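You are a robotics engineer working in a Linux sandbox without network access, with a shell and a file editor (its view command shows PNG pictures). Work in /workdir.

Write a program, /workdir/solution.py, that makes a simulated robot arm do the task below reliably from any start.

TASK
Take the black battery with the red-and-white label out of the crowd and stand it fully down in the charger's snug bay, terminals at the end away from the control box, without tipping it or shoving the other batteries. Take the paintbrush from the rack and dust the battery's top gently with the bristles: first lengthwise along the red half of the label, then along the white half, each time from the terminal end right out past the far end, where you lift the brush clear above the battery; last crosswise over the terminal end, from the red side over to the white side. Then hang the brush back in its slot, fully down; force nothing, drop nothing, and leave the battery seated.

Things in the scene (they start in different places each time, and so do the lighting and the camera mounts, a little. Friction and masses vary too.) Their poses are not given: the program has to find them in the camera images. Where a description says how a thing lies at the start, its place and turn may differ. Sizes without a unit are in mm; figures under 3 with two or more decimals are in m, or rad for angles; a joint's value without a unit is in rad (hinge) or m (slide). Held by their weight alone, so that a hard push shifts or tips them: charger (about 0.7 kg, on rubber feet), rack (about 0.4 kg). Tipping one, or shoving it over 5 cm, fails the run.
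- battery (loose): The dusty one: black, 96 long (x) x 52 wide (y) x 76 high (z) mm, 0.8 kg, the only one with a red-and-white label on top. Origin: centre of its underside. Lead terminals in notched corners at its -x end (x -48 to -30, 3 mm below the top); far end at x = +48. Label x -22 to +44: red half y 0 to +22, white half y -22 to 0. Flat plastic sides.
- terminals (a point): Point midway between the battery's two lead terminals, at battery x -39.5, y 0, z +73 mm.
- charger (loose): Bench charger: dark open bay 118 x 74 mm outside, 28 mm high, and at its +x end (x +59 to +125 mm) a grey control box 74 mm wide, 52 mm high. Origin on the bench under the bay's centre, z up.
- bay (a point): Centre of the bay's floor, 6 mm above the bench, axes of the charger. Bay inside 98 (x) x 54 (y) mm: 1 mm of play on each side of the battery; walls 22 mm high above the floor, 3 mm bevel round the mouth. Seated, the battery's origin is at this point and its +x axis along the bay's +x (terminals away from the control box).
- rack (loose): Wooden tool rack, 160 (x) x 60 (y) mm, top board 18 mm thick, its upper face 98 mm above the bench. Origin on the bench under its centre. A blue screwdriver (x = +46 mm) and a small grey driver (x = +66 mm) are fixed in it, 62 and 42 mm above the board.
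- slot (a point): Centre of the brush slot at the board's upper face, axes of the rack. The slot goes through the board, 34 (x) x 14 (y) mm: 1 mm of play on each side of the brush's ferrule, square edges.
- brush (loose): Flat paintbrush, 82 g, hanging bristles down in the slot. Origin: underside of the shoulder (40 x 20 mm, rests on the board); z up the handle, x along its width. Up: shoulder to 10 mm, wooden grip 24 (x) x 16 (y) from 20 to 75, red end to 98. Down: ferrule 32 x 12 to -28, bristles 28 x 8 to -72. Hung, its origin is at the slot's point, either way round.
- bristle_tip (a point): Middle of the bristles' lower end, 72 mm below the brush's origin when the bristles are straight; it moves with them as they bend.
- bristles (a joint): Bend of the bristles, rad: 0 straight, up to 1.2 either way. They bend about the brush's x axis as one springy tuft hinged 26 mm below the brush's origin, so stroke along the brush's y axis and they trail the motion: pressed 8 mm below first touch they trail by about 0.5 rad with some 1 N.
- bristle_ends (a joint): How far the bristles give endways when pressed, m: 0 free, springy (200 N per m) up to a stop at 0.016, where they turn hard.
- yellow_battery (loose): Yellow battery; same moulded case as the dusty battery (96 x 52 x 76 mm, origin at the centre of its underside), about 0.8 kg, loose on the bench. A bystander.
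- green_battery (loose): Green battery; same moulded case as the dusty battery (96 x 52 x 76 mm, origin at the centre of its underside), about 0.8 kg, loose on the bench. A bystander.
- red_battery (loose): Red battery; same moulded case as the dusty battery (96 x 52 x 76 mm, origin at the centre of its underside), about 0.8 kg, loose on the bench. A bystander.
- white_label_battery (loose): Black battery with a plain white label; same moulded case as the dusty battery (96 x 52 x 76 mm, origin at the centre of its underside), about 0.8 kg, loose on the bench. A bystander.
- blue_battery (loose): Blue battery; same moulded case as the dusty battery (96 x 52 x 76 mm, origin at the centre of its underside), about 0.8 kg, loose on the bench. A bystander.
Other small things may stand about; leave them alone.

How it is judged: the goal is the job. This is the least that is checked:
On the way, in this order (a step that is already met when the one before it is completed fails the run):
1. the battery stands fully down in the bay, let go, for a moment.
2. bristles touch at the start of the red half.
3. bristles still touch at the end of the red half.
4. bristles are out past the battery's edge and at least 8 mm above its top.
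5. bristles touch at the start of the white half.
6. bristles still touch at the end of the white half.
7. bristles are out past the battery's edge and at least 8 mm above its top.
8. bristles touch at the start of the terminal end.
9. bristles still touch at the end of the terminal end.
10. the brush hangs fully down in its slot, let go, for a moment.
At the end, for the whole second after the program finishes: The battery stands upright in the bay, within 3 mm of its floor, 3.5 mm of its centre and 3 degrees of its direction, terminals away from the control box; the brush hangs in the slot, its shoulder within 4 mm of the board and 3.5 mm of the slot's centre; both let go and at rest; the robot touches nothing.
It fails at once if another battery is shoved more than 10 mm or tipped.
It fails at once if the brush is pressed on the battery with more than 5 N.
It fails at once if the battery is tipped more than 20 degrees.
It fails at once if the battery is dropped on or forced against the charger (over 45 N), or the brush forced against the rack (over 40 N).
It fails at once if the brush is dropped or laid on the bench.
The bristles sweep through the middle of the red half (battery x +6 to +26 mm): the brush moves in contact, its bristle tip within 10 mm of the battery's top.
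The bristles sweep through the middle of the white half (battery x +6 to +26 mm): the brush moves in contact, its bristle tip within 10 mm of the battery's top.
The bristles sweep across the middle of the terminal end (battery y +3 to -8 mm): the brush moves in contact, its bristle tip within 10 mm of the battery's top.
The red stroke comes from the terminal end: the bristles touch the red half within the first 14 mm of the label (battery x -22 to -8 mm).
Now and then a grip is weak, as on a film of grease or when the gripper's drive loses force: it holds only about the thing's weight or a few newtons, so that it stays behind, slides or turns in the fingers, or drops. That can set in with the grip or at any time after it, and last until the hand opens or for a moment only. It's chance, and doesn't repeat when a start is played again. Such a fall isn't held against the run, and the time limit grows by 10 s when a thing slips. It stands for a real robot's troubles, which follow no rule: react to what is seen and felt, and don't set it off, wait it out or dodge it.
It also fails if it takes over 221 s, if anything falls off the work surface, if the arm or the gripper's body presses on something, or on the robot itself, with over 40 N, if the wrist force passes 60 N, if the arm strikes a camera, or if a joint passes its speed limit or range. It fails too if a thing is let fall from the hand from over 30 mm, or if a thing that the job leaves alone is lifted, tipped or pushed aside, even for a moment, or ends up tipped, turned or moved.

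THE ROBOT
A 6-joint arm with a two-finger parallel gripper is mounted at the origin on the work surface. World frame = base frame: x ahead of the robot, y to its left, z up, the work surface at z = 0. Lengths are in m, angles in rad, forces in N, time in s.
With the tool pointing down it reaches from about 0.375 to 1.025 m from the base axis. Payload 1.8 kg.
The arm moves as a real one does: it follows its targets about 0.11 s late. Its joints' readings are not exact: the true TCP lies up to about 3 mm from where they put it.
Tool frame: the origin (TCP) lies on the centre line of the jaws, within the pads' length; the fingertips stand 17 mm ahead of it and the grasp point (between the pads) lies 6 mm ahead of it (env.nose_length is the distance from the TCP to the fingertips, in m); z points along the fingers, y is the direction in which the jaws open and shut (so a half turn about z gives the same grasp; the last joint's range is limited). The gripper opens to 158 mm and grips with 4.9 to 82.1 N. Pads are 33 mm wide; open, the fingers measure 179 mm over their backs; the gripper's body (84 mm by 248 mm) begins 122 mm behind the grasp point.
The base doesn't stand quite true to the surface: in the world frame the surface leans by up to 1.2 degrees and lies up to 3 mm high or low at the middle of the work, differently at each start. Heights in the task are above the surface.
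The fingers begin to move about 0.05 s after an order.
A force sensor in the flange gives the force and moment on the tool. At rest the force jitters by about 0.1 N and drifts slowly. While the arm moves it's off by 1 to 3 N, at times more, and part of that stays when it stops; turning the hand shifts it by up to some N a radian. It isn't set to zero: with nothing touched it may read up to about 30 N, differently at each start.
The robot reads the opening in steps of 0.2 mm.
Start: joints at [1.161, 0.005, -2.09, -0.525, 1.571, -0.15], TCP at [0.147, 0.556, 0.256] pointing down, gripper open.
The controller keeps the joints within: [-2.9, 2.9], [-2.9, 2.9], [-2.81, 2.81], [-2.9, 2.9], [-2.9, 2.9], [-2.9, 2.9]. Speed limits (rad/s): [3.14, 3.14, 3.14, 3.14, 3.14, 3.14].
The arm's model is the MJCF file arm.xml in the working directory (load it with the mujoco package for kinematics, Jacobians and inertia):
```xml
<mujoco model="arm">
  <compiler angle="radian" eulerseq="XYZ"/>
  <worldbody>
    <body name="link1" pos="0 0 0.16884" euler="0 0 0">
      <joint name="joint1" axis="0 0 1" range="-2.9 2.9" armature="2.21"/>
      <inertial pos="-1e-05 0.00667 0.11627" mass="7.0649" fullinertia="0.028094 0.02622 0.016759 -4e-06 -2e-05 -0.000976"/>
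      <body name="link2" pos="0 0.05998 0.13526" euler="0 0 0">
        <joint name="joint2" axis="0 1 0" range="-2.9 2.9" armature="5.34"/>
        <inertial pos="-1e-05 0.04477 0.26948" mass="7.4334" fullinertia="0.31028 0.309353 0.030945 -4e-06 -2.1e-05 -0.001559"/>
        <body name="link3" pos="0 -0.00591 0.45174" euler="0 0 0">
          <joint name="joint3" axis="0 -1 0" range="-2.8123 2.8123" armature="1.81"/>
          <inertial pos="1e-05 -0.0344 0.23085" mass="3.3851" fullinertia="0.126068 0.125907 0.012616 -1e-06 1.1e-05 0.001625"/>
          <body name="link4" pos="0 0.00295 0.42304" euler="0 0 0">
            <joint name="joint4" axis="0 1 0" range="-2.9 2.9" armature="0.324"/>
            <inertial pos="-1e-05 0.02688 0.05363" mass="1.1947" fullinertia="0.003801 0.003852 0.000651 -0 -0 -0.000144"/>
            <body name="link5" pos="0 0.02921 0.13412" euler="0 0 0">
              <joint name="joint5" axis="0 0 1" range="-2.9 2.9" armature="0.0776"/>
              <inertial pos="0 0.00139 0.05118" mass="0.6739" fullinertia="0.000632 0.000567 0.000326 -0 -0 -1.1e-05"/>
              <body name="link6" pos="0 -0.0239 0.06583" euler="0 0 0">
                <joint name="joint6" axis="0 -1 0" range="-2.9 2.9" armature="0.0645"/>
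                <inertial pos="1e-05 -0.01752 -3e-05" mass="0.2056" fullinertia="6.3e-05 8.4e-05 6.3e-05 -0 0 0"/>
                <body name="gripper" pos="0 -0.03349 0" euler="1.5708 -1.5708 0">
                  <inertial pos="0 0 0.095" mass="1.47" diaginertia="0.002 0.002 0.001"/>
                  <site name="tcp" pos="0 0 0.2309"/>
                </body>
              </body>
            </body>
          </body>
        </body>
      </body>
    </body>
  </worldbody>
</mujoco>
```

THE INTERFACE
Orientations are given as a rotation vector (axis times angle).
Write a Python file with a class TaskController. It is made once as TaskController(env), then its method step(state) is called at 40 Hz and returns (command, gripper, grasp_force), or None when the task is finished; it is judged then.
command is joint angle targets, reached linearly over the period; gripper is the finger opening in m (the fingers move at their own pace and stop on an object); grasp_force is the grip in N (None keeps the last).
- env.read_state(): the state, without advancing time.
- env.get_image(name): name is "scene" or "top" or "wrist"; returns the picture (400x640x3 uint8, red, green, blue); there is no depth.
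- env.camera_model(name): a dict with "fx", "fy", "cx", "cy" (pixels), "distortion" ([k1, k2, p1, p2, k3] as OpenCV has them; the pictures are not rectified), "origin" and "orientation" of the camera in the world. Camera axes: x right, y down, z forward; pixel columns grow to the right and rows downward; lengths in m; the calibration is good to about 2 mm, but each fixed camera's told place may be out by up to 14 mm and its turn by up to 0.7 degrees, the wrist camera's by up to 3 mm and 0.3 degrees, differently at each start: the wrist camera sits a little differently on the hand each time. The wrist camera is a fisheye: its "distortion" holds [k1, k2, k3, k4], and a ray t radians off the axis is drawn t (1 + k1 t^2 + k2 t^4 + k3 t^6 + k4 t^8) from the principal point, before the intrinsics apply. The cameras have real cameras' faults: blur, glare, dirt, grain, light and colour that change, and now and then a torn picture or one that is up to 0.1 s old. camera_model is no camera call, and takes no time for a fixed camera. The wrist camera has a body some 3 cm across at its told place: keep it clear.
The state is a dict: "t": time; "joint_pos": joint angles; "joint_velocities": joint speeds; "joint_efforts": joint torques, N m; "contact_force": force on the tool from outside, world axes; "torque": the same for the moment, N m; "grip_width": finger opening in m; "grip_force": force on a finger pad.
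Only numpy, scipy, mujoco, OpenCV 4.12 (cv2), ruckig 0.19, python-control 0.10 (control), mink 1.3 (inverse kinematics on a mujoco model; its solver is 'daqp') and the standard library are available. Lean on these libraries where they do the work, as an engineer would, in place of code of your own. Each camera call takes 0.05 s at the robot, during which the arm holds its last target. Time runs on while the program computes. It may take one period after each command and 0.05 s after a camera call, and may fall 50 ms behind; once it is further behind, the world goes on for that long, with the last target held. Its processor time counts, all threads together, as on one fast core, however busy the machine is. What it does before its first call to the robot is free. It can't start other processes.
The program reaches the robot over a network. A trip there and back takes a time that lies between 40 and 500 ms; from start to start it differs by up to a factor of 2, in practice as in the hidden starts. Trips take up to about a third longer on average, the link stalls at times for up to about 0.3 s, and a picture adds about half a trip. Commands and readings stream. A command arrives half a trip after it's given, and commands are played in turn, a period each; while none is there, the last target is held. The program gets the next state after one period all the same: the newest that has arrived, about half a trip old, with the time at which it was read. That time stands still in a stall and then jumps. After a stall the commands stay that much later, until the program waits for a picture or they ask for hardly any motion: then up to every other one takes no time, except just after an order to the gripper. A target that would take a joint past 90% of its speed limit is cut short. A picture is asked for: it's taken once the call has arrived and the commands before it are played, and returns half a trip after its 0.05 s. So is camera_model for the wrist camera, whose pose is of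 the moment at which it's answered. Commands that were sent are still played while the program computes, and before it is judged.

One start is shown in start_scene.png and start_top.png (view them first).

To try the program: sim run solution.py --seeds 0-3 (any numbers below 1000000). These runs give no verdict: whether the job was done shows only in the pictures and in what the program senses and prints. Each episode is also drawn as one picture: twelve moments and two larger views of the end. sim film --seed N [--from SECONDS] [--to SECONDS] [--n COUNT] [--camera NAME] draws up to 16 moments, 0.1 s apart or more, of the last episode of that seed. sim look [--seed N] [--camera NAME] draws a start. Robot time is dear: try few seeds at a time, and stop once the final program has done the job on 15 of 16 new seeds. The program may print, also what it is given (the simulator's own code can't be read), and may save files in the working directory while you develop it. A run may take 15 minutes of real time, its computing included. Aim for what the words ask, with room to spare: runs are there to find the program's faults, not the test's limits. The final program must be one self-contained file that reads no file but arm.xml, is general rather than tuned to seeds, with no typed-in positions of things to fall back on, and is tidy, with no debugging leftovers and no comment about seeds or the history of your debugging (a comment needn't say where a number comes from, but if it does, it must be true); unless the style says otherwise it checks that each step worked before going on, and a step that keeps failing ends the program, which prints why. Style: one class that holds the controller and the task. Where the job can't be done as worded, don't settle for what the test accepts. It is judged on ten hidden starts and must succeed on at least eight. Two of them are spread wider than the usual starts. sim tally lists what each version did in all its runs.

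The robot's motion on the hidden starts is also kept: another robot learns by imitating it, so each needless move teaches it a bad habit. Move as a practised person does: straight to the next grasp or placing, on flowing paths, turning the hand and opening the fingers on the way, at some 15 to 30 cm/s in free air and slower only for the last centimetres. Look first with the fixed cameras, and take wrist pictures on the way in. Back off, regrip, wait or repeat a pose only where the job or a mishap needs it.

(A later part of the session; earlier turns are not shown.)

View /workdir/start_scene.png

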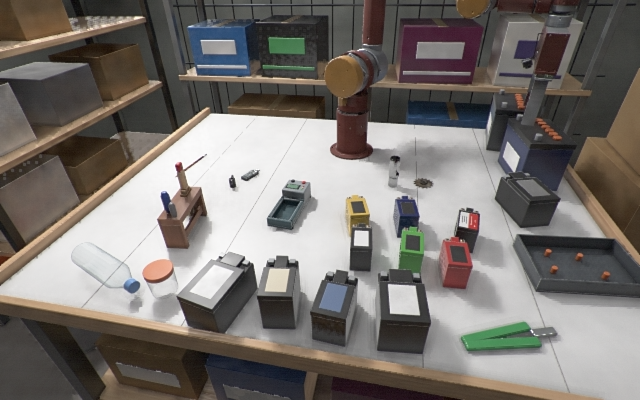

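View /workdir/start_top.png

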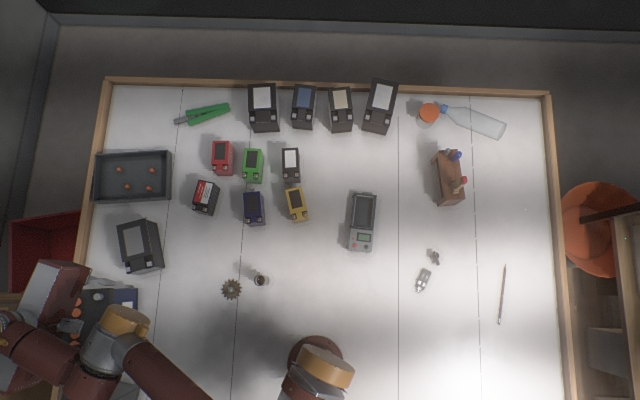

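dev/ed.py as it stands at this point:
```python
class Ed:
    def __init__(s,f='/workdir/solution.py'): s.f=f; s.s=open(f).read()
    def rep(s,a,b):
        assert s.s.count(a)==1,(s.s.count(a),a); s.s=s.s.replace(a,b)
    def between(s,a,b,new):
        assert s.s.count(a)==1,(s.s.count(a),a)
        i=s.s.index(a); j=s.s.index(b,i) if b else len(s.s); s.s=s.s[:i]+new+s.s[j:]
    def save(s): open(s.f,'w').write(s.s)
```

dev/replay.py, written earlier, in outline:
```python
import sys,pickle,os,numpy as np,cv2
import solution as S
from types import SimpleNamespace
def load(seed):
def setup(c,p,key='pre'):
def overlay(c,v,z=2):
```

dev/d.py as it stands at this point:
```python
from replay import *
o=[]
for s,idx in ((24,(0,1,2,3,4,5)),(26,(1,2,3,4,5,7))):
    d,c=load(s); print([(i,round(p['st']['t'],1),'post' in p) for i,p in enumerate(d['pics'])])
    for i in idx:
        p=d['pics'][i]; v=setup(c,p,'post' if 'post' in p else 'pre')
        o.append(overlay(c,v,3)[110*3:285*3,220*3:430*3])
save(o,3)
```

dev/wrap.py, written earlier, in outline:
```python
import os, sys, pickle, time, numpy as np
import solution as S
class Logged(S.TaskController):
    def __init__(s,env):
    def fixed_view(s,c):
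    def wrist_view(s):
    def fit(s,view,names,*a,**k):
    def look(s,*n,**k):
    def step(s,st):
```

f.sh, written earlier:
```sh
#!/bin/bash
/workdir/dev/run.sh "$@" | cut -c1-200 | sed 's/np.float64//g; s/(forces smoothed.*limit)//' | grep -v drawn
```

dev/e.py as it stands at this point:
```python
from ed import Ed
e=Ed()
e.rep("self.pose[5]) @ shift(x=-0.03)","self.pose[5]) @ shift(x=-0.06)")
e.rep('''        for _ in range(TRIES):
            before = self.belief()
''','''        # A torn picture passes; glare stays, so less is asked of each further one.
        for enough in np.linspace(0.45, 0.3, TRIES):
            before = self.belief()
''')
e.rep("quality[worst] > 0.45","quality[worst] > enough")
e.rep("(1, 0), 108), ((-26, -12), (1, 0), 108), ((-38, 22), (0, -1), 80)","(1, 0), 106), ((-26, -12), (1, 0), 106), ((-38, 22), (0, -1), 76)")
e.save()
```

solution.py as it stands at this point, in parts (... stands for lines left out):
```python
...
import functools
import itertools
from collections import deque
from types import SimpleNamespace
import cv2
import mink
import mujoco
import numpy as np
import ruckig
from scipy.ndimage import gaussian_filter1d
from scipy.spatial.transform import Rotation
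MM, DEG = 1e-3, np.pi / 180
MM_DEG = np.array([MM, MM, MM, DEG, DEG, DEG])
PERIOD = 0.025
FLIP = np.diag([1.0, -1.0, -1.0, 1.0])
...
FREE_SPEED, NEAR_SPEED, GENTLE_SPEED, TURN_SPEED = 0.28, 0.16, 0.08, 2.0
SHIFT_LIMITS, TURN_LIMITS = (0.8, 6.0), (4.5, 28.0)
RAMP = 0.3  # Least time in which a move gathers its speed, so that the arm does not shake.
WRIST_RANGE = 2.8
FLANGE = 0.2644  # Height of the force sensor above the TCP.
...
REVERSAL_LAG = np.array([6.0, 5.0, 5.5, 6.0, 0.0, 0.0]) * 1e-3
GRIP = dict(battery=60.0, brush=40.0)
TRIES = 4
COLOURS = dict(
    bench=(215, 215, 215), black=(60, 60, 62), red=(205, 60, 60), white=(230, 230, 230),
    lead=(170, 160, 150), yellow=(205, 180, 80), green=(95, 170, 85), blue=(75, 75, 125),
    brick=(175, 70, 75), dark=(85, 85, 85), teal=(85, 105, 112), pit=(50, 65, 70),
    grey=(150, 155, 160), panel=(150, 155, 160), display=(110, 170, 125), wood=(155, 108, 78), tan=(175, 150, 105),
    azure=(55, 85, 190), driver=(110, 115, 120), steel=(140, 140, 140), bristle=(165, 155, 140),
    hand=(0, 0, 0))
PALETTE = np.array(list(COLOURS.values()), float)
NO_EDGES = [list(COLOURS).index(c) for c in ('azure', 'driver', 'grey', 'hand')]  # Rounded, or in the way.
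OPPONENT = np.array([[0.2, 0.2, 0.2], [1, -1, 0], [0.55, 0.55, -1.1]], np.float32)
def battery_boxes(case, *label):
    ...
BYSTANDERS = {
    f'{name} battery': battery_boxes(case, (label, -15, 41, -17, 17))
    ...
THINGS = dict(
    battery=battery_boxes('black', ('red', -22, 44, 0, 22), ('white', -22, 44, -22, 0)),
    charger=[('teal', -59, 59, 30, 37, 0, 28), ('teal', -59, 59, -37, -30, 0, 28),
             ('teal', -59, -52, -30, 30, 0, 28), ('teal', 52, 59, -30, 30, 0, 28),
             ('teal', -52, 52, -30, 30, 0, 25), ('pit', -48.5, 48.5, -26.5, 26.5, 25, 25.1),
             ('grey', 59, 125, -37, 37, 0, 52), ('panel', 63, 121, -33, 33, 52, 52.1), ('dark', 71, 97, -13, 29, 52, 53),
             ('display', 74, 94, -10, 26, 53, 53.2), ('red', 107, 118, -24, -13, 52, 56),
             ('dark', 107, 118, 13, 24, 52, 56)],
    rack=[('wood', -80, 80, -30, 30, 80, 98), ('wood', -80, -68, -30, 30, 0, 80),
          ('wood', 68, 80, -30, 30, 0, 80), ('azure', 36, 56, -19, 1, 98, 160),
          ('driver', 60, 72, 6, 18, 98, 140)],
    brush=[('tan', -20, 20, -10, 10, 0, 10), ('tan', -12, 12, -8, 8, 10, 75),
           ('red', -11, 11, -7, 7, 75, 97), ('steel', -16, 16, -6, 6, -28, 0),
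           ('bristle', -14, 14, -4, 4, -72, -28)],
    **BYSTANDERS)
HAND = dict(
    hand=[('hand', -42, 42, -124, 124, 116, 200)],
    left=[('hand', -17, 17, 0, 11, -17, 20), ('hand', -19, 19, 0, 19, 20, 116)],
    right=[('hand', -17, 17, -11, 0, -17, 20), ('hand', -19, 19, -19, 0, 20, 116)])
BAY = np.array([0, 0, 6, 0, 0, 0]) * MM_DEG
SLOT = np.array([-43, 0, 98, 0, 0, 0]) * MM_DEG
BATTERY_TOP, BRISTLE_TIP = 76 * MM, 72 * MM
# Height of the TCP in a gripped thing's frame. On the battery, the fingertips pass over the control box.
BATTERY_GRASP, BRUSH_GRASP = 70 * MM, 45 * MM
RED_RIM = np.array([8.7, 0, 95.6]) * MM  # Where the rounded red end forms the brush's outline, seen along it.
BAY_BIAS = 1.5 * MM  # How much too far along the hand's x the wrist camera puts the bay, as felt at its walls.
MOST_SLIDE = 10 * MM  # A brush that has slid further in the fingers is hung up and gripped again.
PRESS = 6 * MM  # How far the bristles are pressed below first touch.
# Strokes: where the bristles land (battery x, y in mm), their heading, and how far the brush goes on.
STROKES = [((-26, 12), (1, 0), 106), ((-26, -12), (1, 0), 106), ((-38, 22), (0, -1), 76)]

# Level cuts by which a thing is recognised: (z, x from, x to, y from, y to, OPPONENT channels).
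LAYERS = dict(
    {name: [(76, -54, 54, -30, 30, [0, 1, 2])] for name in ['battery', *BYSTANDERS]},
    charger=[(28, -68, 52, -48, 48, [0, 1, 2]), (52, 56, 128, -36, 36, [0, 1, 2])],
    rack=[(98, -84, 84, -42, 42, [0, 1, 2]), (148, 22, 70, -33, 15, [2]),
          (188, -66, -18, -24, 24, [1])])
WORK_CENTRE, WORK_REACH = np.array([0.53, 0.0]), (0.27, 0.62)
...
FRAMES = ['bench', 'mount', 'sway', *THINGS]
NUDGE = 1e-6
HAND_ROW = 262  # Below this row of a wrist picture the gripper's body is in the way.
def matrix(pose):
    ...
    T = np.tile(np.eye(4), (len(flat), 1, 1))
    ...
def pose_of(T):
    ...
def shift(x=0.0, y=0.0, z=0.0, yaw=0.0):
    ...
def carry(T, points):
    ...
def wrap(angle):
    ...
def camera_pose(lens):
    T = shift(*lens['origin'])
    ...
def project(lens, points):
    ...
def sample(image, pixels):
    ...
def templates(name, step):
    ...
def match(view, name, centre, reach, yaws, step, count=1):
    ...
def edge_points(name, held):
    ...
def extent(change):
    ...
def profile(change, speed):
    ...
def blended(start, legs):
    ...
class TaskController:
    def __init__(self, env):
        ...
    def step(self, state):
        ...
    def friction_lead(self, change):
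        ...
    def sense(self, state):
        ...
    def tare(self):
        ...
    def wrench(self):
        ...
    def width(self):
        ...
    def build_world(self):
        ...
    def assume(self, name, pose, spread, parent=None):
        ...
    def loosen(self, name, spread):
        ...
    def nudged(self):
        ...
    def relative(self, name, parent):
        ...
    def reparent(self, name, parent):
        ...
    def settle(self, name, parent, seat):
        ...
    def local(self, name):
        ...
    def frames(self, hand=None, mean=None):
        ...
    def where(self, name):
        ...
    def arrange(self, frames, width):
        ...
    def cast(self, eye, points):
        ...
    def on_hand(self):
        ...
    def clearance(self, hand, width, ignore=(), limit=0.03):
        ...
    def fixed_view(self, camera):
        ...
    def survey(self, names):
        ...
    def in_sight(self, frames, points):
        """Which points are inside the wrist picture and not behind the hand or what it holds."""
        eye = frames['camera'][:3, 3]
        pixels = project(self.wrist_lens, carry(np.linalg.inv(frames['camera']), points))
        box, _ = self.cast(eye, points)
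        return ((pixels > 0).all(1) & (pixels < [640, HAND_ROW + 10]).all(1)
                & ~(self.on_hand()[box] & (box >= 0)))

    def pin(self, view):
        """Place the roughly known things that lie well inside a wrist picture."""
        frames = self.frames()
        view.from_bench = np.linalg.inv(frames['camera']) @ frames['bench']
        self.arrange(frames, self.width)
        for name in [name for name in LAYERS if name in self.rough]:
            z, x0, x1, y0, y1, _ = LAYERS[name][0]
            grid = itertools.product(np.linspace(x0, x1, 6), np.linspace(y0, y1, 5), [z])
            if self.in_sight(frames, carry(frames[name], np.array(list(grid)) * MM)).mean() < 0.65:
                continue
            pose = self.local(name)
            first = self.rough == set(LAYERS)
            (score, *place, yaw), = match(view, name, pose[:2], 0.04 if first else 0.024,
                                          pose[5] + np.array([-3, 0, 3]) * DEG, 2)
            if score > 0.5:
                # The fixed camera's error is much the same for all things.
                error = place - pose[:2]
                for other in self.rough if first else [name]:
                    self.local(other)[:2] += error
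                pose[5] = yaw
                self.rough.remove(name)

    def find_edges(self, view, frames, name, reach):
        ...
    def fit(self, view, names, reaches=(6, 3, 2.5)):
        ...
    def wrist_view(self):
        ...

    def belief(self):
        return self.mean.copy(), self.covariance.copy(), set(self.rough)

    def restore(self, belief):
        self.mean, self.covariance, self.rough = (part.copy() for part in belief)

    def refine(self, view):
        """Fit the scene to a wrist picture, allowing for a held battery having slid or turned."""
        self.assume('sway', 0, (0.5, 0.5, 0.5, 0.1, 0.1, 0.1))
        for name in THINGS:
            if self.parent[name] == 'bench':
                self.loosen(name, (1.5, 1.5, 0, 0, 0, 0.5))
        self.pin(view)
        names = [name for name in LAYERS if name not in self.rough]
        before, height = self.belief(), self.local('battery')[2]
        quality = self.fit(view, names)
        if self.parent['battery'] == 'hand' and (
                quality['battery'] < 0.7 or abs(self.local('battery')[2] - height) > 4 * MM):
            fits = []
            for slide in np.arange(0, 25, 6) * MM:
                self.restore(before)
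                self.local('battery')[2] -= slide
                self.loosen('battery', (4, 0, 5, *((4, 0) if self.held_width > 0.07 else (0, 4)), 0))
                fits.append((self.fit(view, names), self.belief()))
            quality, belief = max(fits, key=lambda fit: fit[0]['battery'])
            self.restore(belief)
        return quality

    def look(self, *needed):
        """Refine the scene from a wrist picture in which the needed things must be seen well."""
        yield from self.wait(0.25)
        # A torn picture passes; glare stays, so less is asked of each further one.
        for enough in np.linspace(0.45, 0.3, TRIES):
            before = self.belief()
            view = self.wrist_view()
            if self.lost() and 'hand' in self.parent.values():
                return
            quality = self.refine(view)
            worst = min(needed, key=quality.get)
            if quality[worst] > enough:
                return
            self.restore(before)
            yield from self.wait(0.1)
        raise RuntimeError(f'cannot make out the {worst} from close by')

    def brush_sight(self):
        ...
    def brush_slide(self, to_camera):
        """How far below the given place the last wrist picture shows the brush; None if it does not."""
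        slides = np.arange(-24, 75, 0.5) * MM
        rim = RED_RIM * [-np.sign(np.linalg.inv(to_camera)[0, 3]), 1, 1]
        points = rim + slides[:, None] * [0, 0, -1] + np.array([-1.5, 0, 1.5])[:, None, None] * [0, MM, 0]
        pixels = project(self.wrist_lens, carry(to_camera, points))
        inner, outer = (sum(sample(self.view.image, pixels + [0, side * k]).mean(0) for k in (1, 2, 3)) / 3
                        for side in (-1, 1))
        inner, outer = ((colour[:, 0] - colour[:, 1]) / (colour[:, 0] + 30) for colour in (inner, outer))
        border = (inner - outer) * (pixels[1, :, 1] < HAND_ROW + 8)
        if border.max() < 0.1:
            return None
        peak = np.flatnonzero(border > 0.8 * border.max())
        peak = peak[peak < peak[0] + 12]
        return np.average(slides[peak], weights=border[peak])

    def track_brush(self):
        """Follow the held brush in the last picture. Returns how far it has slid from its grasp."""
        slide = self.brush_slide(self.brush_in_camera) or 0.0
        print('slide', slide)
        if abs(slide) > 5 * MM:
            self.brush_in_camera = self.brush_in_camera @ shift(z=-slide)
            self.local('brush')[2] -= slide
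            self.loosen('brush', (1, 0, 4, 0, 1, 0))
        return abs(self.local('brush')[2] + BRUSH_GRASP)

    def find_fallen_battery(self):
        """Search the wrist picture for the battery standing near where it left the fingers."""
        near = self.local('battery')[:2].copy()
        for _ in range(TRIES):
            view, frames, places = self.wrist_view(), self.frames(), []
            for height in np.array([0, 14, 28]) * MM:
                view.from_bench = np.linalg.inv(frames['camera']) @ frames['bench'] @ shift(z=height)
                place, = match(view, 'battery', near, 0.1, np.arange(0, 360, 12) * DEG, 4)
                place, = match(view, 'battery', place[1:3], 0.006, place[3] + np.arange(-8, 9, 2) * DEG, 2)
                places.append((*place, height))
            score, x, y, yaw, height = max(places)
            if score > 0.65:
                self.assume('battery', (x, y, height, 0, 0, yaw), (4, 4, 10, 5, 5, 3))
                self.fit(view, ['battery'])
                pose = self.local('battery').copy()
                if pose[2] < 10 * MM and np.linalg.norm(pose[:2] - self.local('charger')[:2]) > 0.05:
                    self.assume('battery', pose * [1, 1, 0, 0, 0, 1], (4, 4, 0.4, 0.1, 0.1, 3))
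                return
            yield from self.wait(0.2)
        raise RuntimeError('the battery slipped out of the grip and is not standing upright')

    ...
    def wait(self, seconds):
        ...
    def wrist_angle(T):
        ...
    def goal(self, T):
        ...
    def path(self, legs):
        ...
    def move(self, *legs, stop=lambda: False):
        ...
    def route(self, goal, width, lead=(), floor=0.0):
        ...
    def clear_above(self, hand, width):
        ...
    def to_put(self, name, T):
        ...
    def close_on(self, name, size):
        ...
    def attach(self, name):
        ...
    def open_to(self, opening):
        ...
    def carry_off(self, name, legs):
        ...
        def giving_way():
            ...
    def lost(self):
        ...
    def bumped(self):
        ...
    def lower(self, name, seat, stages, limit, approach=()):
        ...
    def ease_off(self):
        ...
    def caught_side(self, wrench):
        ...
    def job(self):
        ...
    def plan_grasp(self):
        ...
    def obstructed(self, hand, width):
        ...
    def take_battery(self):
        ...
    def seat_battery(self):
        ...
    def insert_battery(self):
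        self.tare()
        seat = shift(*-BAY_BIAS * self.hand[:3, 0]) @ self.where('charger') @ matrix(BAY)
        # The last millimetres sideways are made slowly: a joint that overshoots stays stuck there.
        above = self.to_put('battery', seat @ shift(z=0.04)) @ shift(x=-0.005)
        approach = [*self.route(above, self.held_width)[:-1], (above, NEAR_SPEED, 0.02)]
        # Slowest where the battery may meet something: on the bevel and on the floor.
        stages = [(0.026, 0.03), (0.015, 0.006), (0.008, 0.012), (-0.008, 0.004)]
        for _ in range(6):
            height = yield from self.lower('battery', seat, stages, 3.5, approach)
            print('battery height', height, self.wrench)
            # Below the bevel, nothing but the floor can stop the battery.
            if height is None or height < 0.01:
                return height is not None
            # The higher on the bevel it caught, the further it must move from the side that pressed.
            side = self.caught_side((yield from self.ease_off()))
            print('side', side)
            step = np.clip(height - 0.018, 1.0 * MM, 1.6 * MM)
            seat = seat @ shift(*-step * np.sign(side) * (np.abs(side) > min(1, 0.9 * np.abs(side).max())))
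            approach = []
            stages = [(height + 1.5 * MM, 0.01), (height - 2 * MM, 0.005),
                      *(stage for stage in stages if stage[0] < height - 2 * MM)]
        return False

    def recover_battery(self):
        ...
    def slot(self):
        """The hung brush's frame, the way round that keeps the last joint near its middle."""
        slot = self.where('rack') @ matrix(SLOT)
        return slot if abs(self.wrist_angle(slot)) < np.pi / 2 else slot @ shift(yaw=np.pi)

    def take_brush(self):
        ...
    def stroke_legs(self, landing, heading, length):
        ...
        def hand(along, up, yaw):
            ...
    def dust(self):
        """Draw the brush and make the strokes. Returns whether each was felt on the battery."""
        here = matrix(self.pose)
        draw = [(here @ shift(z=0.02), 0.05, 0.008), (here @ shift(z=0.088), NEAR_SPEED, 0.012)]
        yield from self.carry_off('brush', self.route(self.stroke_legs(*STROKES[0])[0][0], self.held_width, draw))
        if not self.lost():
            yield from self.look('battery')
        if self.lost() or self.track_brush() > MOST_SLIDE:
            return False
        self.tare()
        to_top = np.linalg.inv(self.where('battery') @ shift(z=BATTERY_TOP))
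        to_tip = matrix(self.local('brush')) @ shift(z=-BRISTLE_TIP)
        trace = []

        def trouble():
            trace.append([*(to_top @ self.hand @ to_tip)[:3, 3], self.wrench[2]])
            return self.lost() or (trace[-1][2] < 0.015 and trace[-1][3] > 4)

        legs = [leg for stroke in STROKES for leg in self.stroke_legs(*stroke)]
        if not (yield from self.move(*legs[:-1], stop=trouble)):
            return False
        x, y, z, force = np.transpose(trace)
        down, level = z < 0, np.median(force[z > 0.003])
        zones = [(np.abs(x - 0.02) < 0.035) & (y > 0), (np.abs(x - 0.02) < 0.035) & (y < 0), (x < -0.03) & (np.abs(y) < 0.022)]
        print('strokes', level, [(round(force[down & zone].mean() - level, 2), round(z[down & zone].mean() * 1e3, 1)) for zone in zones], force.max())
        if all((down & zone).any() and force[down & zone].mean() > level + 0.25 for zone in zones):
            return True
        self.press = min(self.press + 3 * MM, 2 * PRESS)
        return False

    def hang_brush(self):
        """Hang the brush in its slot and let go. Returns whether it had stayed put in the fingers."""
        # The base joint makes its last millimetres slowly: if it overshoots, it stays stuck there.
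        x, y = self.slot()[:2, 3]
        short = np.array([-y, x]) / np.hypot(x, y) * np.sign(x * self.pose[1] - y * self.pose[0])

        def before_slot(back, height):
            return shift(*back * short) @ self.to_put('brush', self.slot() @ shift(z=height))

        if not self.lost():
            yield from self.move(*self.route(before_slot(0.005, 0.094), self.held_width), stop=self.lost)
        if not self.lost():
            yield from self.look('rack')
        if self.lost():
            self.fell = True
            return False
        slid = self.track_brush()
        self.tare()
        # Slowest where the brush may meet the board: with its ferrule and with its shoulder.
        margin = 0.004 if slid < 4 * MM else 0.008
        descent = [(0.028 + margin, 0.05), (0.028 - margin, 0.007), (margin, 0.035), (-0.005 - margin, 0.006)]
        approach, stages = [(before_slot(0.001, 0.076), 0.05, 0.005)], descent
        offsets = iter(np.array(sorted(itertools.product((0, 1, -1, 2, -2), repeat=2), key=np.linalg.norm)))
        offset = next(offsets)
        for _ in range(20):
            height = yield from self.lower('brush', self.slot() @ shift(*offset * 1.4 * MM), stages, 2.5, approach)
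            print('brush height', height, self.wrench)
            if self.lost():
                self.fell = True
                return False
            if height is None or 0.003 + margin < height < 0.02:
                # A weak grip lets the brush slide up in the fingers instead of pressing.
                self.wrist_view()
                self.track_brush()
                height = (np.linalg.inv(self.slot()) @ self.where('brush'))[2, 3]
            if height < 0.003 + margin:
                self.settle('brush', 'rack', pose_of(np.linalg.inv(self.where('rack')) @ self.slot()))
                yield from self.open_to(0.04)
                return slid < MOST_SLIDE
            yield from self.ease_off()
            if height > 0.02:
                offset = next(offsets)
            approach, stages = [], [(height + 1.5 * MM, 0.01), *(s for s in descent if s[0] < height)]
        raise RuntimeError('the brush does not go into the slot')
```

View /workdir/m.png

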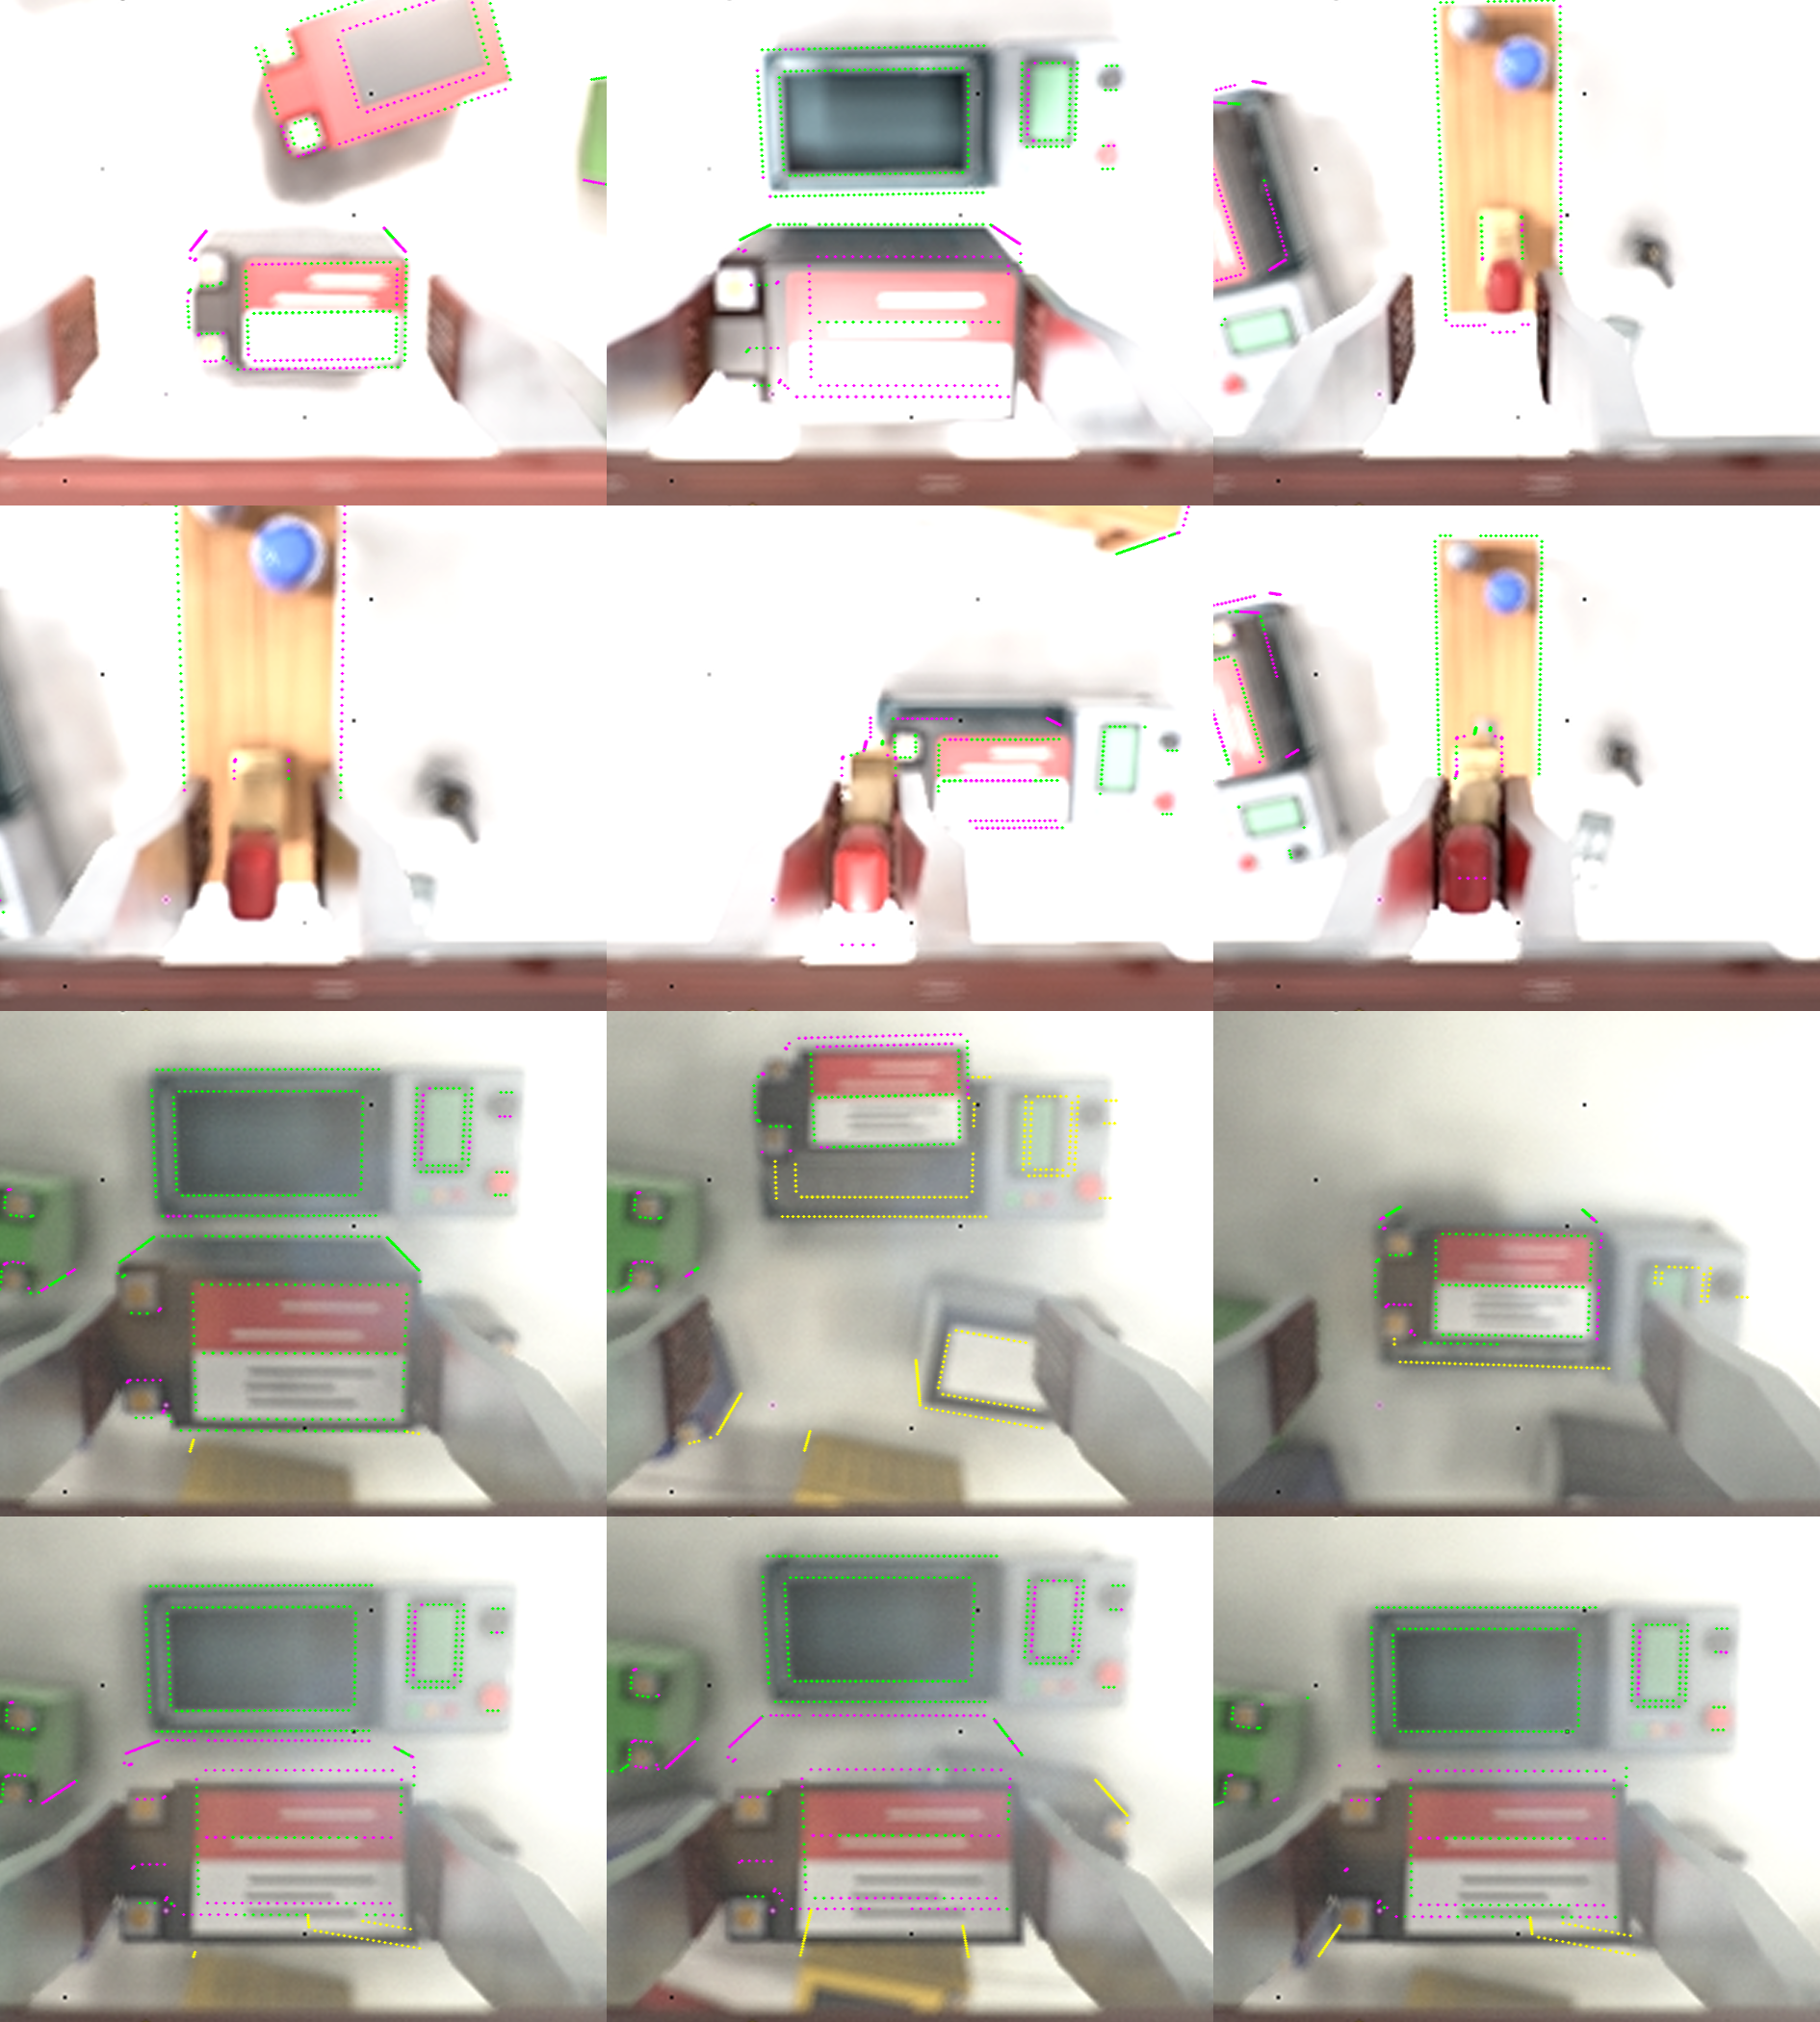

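```bash
cd /workdir && cat > dev/e.py <<'E'
from ed import Ed
e=Ed()
e.between('''        points = rim + slides''','''    def track_brush''','''        points = rim + slides[:, None] * [0, 0, -1] + np.arange(-4, 5, 2)[:, None, None] * [0, MM, 0]
        pixels = project(self.wrist_lens, carry(to_camera, points))
        inner, outer = (np.mean([sample(self.view.image, pixels + [0, side * k]) for k in (1, 2, 3)], axis=0)
                        for side in (-1, 1))
        # The reddest point across the handle counts, as a highlight may whiten its middle.
        inner, outer = (((colour[..., 0] - colour[..., 1]) / (colour[..., 0] + 30)).max(0)
                        for colour in (inner, outer))
        border = (inner - outer) * (pixels[2, :, 1] < HAND_ROW + 8) * (outer < 0.6 * inner)
        if border.max() < 0.1:
            return None
        peak = np.flatnonzero(border > 0.6 * border.max())
        peak = peak[peak < peak[0] + 20]
        return np.average(slides[peak], weights=border[peak])

''')
e.between('''        quality = self.fit(view, names)
''','''    def look(''','''        quality = self.fit(view, names)
        if self.parent['battery'] == 'hand' and (
                quality['battery'] < 0.7 or self.local('battery')[2] < height - 4 * MM):
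            # A slide is believed only if it is downward and fits clearly better.
            fits = [(quality['battery'] + 0.1 * (self.local('battery')[2] > height - 4 * MM), quality, self.belief())]
            for slide in np.arange(0, 25, 6) * MM:
                self.restore(before)
                self.local('battery')[2] -= slide
                self.loosen('battery', (4, 0, 4, *((4, 0) if self.held_width > 0.07 else (0, 4)), 0))
                quality = self.fit(view, names)
                if self.local('battery')[2] < height + 3 * MM:
                    fits.append((quality['battery'], quality, self.belief()))
            _, quality, belief = max(fits, key=lambda fit: fit[0])
            self.restore(belief)
        return quality

''')
e.save()
E
cd dev; python e.py; cat > d.py <<'E'
from replay import *
import v9
for s in (8,9,10,11,12,13,14,15,16,17,18,19,20,21,22,23,24,25):
    d,c=load(s); out=[]; T=None; P=d['pics']
    for i,p in enumerate(P):
        base='post' not in p and p['pre'][2]['brush']=='rack'
        if p['pre'][2]['brush']!='hand' and not base: continue
        c.view=setup(c,p,'pre')
        if T is None or base: T=c.brush_sight()
        r=c.brush_slide(T); out.append(('|' if base else '')+('None' if r is None else f'{r*1e3:.1f}'))
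    p=[p for p in P if p['pre'][2]['battery']=='hand'][0]; v=setup(c,p); c.held_width=c.width; q=c.refine(v)
    print(s,*out,'   bat',round(q['battery'],2),c.local('battery')[:5]/S.MM_DEG, 'h',round(np.mean(v.image.min(2)[:250]>250),2))
E
python d.py
```

```text
Traceback (most recent call last):
  File "/workdir/dev/d.py", line 12, in <module>
    print(s,*out,'   bat',round(q['battery'],2),c.local('battery')[:5]/S.MM_DEG, 'h',round(np.mean(v.image.min(2)[:250]>250),2))
                                                ~~~~~~~~~~~~~~~~~~~~~~^~~~~~~~~
ValueError: operands could not be broadcast together with shapes (5,) (6,)
```

```bash
cd /workdir/dev && sed -i "s/c.local('battery')\[:5\]/c.local('battery')/" d.py && python d.py
```

```text
8 -0.2 -1.2    bat 0.8 [  0.33  -0.   -70.02  -0.01  -0.   -90.03] h 0.24
9 -0.5 2.2    bat 0.89 [  0.89  -0.01 -67.44  -0.08   0.02 -89.97] h 0.23
10 3.0 4.4    bat 0.94 [  0.27   0.01 -67.87  -0.17   0.01 -89.99] h 0.1
11 -0.5 -1.5 0.7 -0.7    bat 0.86 [  0.49  -0.01 -68.6   -0.2    0.02 -90.  ] h 0.25
12 -4.8 -4.1 -3.3 -2.3    bat 0.87 [ -1.06  -0.   -71.91  -0.6    0.01 -89.98] h 0.08
13 -0.2 1.3 3.2 4.7    bat 0.91 [ -0.67  -0.01 -67.83  -0.1    0.02 -90.02] h 0.16
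14 -5.5 -4.0 -3.5 -1.8    bat 0.91 [ -0.05  -0.01 -68.39  -0.18  -0.   -90.04] h 0.17
15 |3.8 9.7 9.2    bat 0.85 [  1.35   0.01 -68.84  -0.24  -0.02 -90.06] h 0.09
16 0.3 0.5    bat 0.78 [ -1.37  -0.   -71.05  -0.44   0.01 -89.98] h 0.14
17 1.8 7.5 -3.5    bat 0.96 [  0.4   -0.   -67.09   0.14   0.01 -90.01] h 0.03
18 -2.0 -1.3    bat 0.94 [  0.99  -0.01 -67.9   -0.22  -0.   -90.04] h 0.09
19 |3.0 1.3 3.0    bat 0.9 [ -0.06   0.   -70.16  -0.21  -0.01 -90.02] h 0.14
20 |2.5 2.4 2.3    bat 0.73 [ -1.45  -0.01 -72.47  -0.38   0.01 -89.99] h 0.18
21 |2.8 -0.0 2.7    bat 0.87 [ -0.33  -0.01 -68.61  -0.4    0.   -90.02] h 0.11
22 |4.0 3.2 3.9    bat 0.88 [ -0.1   -0.01 -69.58  -0.21   0.   -90.02] h 0.17
23 |-2.2 -2.8 -3.6    bat 0.85 [  0.53  -0.01 -68.51  -0.51   0.   -90.02] h 0.47
24 |12.5 18.2 16.8 17.5 |6.7 9.7 8.9 9.0 |6.9 7.7 6.7 7.0 |5.5 5.8 5.0    bat 0.62 [  1.18   0.01 -65.84   0.37  -0.   -89.98] h 0.6
25 |3.0 3.7 3.2    bat 0.82 [ -1.73   0.01 -70.98  -0.02   0.62   0.01] h 0.07
```

```bash
cd /workdir && cat > dev/e.py <<'E'
from ed import Ed
e=Ed()
e.rep("(margin, 0.035), (-0.005 - margin, 0.006)]","(margin, 0.035), (-0.035, 0.006)]")
e.between('''            if height is None or 0.003 + margin''','''                self.wrist_view()
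                self.track_brush()''','''            if height is None:
                break
            if slid > 4 * MM or min(abs(height), abs(height - 0.028)) > margin:
                # In a weak grip the brush slides up until its shoulder meets the fingertips.
''')
e.save()
E
cd dev; python e.py; cd ..; dev/f.sh 24-24 dev/faultB.py; dev/f.sh 26-31
```

```text
seed 24: ran (40.13 s, 2.02 s of it while the program computed)
  peaks : {'wrist_N': 11.08, 'joint_speed': 0.8}
      look t=4.2 battery 0.54 bench [-1.12  0.   -0.11]
      look t=8.9 battery 0.43 charger 0.88 bench [-0.44  0.17  0.04] battery [  0.28   0.01 -67.82   0.13  -0.   -89.96]
    battery height 0.002942590000907193 [-4.48  1.08  7.2   0.5   1.29  0.01]
      look t=16.8 rack 0.90 bench [ 1.28 -0.1   0.19]
    baseline 0.008671075941840542
      look t=21.4 battery 0.56 bench [ 0.81  0.06 -0.1 ]
    slide 0.005239291648716093
    strokes 0.04110491267188898 [((1.37), (-5.4)), ((1.59), (-5.4)), ((1.3), (-5.4))] 2.140817934014379
      look t=31.6 rack 1.00 bench [ 0.94  0.06 -0.09]
    slide -0.0014762465870367144
    brush height -0.00021327426992637233 [-0.64  0.87  2.84  0.42  0.16  0.02]
    slide -0.00027972574844726227
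1 run
seed 26: ran (42.64 s, 1.47 s of it while the program computed)
  peaks : {'wrist_N': 21.89, 'joint_speed': 0.65}
      look t=4.8 battery 0.87 bench [-1.23 -0.31 -0.07]
      look t=9.7 battery 0.90 charger 0.97 bench [-0.65 -0.31 -0.17] battery [  0.36  -0.   -69.72  -0.08  -0.01 -90.03]
    battery height 0.0005239880800358204 [-2.67  0.62  5.48  0.14  1.1  -0.03]
      look t=18.8 rack 1.00 bench [-0.03 -0.33 -0.14]
    baseline 0.00046364911192484424
    gave way 20.725 27.292277812957764 0.0006511095137021194
      look t=24.9 battery 0.68 bench [ 0.15 -0.34 -0.11]
    slide -0.00023296539661289505
    strokes 0.4824947514388409 [((0.81), (-5.3)), ((0.78), (-5.3)), ((0.46), (-5.3))] 1.9880277846316714
      look t=35.6 rack 1.00 bench [ 0.2  -0.33 -0.11]
    slide 0.0004245347296803932
    brush height 9.872024300885962e-05 [-0.85  1.87  3.9   0.33  0.38 -0.  ]
seed 27: ran (40.46 s, 1.31 s of it while the program computed)
  peaks : {'wrist_N': 11.92, 'joint_speed': 0.73}
      look t=5.4 battery 0.84 bench [ 0.88 -0.05 -0.14]
      look t=10.2 battery 0.88 charger 0.93 bench [ 2.02  0.02 -0.45] battery [  0.78  -0.01 -68.73   0.02   0.   -90.03]
    battery height 0.00043031319673823756 [-2.15  2.37  5.59  0.9   0.65 -0.05]
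      look t=19.0 rack 0.95 bench [ 1.98  0.17 -0.58]
    baseline 0.0015184006864201332
      look t=23.6 battery 0.75 bench [ 2.15  0.25 -0.58]
    slide 0.0012626223701226846
    strokes -0.39288311507742435 [((1.5), (-5.4)), ((1.32), (-5.5)), ((1.27), (-5.4))] 1.7426802517747966
      look t=33.5 rack 0.93 bench [ 2.21  0.29 -0.63]
    slide 0.0007663056202591395
    brush height -0.00022689444474444098 [-0.89  0.51  3.21  0.21  0.35  0.01]
seed 28: ran (44.6 s, 1.44 s of it while the program computed)
  peaks : {'wrist_N': 11.72, 'joint_speed': 0.75}
      look t=4.7 battery 0.63 bench [ 0.82  0.15 -0.43]
      look t=9.6 battery 0.85 charger 0.77 bench [ 2.82  0.04 -0.4 ] battery [ -0.19   0.   -68.52  -0.14  -0.02 -90.06]
    battery height 0.01861345595625993 [-1.93  1.08  4.46  0.22  0.48  0.03]
    side [-1.35  0.15]
    battery height 0.018050652716658344 [-0.36  2.56  4.38  0.44  0.18  0.03]
    side [-0.49  4.46]
    battery height -0.0005685657843970907 [-2.8  -1.21  6.09 -0.45  0.85  0.12]
      look t=21.8 rack 0.83 bench [ 2.85  0.17 -0.38]
    baseline -0.001034749000252807
      look t=26.9 battery 0.74 bench [ 2.95  0.14 -0.41]
    slide -0.001765550333547671
    strokes 0.37872310422011424 [((0.82), (-5.4)), ((0.68), (-5.4)), ((0.63), (-5.4))] 2.158316854584516
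      look t=37.6 rack 0.85 bench [ 3.06  0.12 -0.49]
    slide -0.0007720471106876393
    brush height -7.793820192278367e-05 [-0.87  1.44  2.93  0.35  0.27  0.01]
seed 29: ran (40.65 s, 1.33 s of it while the program computed)
  peaks : {'wrist_N': 15.54, 'joint_speed': 0.72}
      look t=4.3 battery 0.83 bench [-1.56 -0.56  0.23]
      look t=9.4 battery 0.80 charger 0.76 bench [ 1.28 -0.96  0.27] battery [  0.84  -0.01 -68.74  -0.43   0.   -90.02]
    battery height 0.02072214322365732 [-2.59  1.18  4.34  0.32  0.66 -0.02]
    side [-1.41  0.72]
    battery height 0.001671829224268945 [-0.77  0.97  5.15  0.09  0.03 -0.03]
      look t=19.1 rack 1.00 bench [ 2.2  -1.13  0.32]
    baseline -0.0022872400368918002
      look t=23.7 battery 0.77 bench [ 2.27 -1.14  0.35]
    slide -0.0016727762411110829
    strokes -0.02689292642495067 [((0.75), (-5.4)), ((0.87), (-5.4)), ((0.56), (-5.2))] 1.7111299636881507
      look t=33.9 rack 1.00 bench [ 2.22 -1.16  0.37]
    slide 1.3681572734308772e-05
    brush height 8.533489118250914e-07 [-1.17  0.89  3.59  0.24  0.38 -0.01]
seed 30: ran (69.87 s, 1.73 s of it while the program computed)
  peaks : {'wrist_N': 27.87, 'joint_speed': 0.65}
      look t=5.8 battery 0.84 bench [-1.02 -0.2   0.  ]
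      look t=10.8 battery 0.73 charger 0.78 bench [ 0.34 -0.39 -0.12] battery [  0.33  -0.   -68.58  -0.21  -0.01 -90.07]
    battery height 0.018901506605168164 [-1.21  1.17  4.12  0.28  0.31  0.02]
    side [-1.27  0.62]
    battery height 0.0191584258916427 [-0.7   0.83  3.56  0.24  0.16  0.02]
    side [-1.24  1.7 ]
    battery height 0.016377317710381294 [-0.32  0.39  4.18  0.16  0.22  0.07]
    side [ 0.86 -0.84]
    battery height 0.015572270089893647 [-4.51  1.43  3.62  0.39  1.31  0.15]
    side [-0.98  0.21]
    battery height -0.00036551083506626125 [ 0.87  0.94  5.96  0.11 -0.4   0.05]
      look t=26.5 rack 0.80 bench [ 0.17 -0.26 -0.13]
    baseline -0.00453353785945251
      look t=31.8 battery 0.80 bench [-0.03 -0.24 -0.23]
    slide -0.0030200478246703412
    strokes -0.055739750615213524 [((0.22), (-5.5)), ((0.59), (-5.5)), ((0.49), (-5.2))] 1.8068580415614086
      look t=42.9 rack 0.81 bench [ 0.05 -0.27 -0.24]
    slide -0.0024447545824552845
    brush height -6.397137319662238e-05 [-0.51  1.7   3.4   0.33  0.21  0.  ]
    baseline -0.0020159711703698025
      look t=52.0 battery 0.78 bench [-0.13 -0.26 -0.33]
    slide 0.003466003095425445
    strokes 0.29994841542806583 [((1.48), (-8.4)), ((1.49), (-8.4)), ((1.29), (-7.8))] 2.6250846262094996
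      look t=63.2 rack 0.78 bench [-0.08 -0.29 -0.32]
    slide 0.004460227652871781
    brush height 0.004445040261345692 [-1.4   2.1   3.63  0.47  0.3  -0.  ]
    slide 0.0061951830780614696
seed 31: ran (39.75 s, 1.4 s of it while the program computed)
  peaks : {'wrist_N': 11.8, 'joint_speed': 0.75}
      look t=4.2 battery 0.73 bench [ 0.77  0.31 -0.03]
      look t=8.9 battery 0.88 charger 0.72 bench [ 1.38  0.21 -0.17] battery [ -0.48  -0.02 -70.17  -0.26   0.01 -90.04]
    battery height 0.0191941712207476 [ 0.97  0.54  4.23  0.15 -0.06  0.02]
    side [1.94 1.18]
    battery height 0.003866491004888912 [-4.32 -0.09  5.54  0.04  1.17  0.07]
      look t=18.3 rack 1.00 bench [ 2.66  0.06 -0.58]
    baseline 0.0002295356786718272
      look t=22.8 battery 0.79 bench [ 2.65  0.08 -0.62]
    slide 0.000183356558858509
    strokes -0.22720439402074377 [((1.29), (-5.4)), ((0.96), (-5.5)), ((1.01), (-5.6))] 1.7870797908814744
      look t=32.9 rack 1.00 bench [ 2.68  0.11 -0.71]
    slide -0.000532871563719835
    brush height -0.00020050195739047816 [-0.36  0.69  3.08  0.19  0.21  0.  ]
6 run
```

```bash
cd /workdir && cat > dev/e.py <<'E'
from ed import Ed
e=Ed()
e.rep("PRESS = 6 * MM","PRESS = 7.5 * MM")
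e.rep("(1, 0), 106), ((-26, -12), (1, 0), 106), ((-38, 22), (0, -1), 76)","(1, 0), 108), ((-26, -12), (1, 0), 108), ((-38, 22), (0, -1), 78)")
e.rep("level + 0.25","level + 0.2")
e.rep("min(self.press + 3 * MM, 2 * PRESS)","min(self.press + 2 * MM, 1.5 * PRESS)")
e.between("BAY_BIAS = 1.5","MOST_SLIDE","""# How far the bay is felt to lie from where the wrist camera puts it, along the hand's x and its own.
BAY_BIAS = (-1.5 * MM, 0.5 * MM)
""")
e.rep("shift(*-BAY_BIAS * self.hand[:3, 0]) @ self.where('charger') @ matrix(BAY)","shift(*BAY_BIAS[0] * self.hand[:3, 0]) @ self.where('charger') @ matrix(BAY) @ shift(x=BAY_BIAS[1])")
e.rep('''the way round that keeps the last joint near its middle."""''','''if possible the way round in which the camera looks along the rack."""''')
e.rep("if abs(self.wrist_angle(slot)) < np.pi / 2 else","if abs(self.wrist_angle(slot)) < WRIST_RANGE - 0.3 else")
e.rep('''    def pin(self, view):
        """Place the roughly known things that lie well inside a wrist picture."""''','''    def pin(self, view, needed):
        """Place the roughly known things that are needed now or lie well inside a wrist picture."""''')
e.rep('''            if self.in_sight(frames, carry(frames[name], np.array(list(grid)) * MM)).mean() < 0.65:
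''','''            visible = self.in_sight(frames, carry(frames[name], np.array(list(grid)) * MM)).mean()
            if visible < 0.65 and name not in needed:
''')
e.rep("def refine(self, view):","def refine(self, view, needed=()):")
e.rep("self.pin(view)","self.pin(view, needed)")
e.rep("quality = self.refine(view)","quality = self.refine(view, needed)")
e.save()
E
cd dev; python e.py; cat > d.py <<'E'
from replay import *
import glob
R={n:[] for n in S.LAYERS}
for f in glob.glob('/workdir/data/s*.pkl'):
    d,c=load(os.path.basename(f)[1:-4])
    if not d['pics'] or d['pics'][0]['pre'][0].shape!=c.mean.shape: continue
    setup(c,d['pics'][0])
    for n in ('battery','charger','rack'): p=c.local(n)/S.MM_DEG; R[n].append([p[0],p[1],(p[5]+90)%360-90])
for n in ('battery','charger','rack'): print(n,len(R[n]),np.min(R[n],0),np.max(R[n],0))
E
python d.py; cat > faultE.py <<'E'
import sys; sys.path.insert(0,'/workdir/dev')
from wrap import *
class TaskController(Logged):
    def slot(s):
        T=super().slot()@S.shift(yaw=np.pi); s.wa=s.wrist_angle(T); return T
    def plan_grasp(s):
        q,z=super().plan_grasp(); return (q+2)%4,z
    def dump(s): print('slot wrist',getattr(s,'wa',None)); super().dump()
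E
cd ..; dev/f.sh 22-22 dev/faultE.py
```

```text
battery 30 [342.18  11.   -10.  ] [652.31 405.13  10.  ]
charger 30 [ 413.04 -198.63  168.  ] [641.01  44.01 194.  ]
rack 30 [ 406.03 -435.53  -14.  ] [ 606.45 -200.31   12.  ]
seed 22: ran (52.68 s, 1.79 s of it while the program computed)
  peaks : {'wrist_N': 18.55, 'joint_speed': 0.64}
      look t=4.7 battery 0.85 bench [-2.23 -0.31 -0.15]
      look t=7.6 battery 0.83 bench [-2.2  -0.33 -0.07]
      look t=10.5 battery 0.82 bench [-2.43 -0.32 -0.12]
      look t=13.3 battery 0.83 bench [-2.39 -0.33 -0.08]
      look t=18.4 battery 0.93 charger 0.79 bench [-0.73 -0.5   0.02] battery [ -1.2   -0.02 -68.65  -0.1    0.01 -90.03]
    battery height 0.016415193959643595 [-1.92  1.04  5.17  0.47  0.59  0.08]
    side [-0.32 -2.06]
    battery height 0.016575357921754363 [-1.59  0.99  4.17  0.44  0.49  0.06]
    side [-0.86 -0.43]
    battery height -0.0010924398842624096 [-0.97  1.05  4.98  0.49  0.67 -0.04]
      look t=30.2 rack 0.79 bench [-0.81 -0.42  0.06]
    baseline -0.0003906188375814654
      look t=34.9 battery 0.76 bench [-0.93 -0.41  0.07]
    slide 0.0006929803324257323
    strokes 0.290808113991023 [((1.45), (-6.9)), ((1.1), (-6.9)), ((1.09), (-6.8))] 2.32555974478592
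      look t=45.8 rack 0.82 bench [-0.91 -0.43  0.11]
    slide -0.0009255586731463592
    brush height 0.00010946338469194905 [-0.64  0.86  3.83  0.33  0.35  0.02]
    slot wrist 2.3274151971757693
1 run
```

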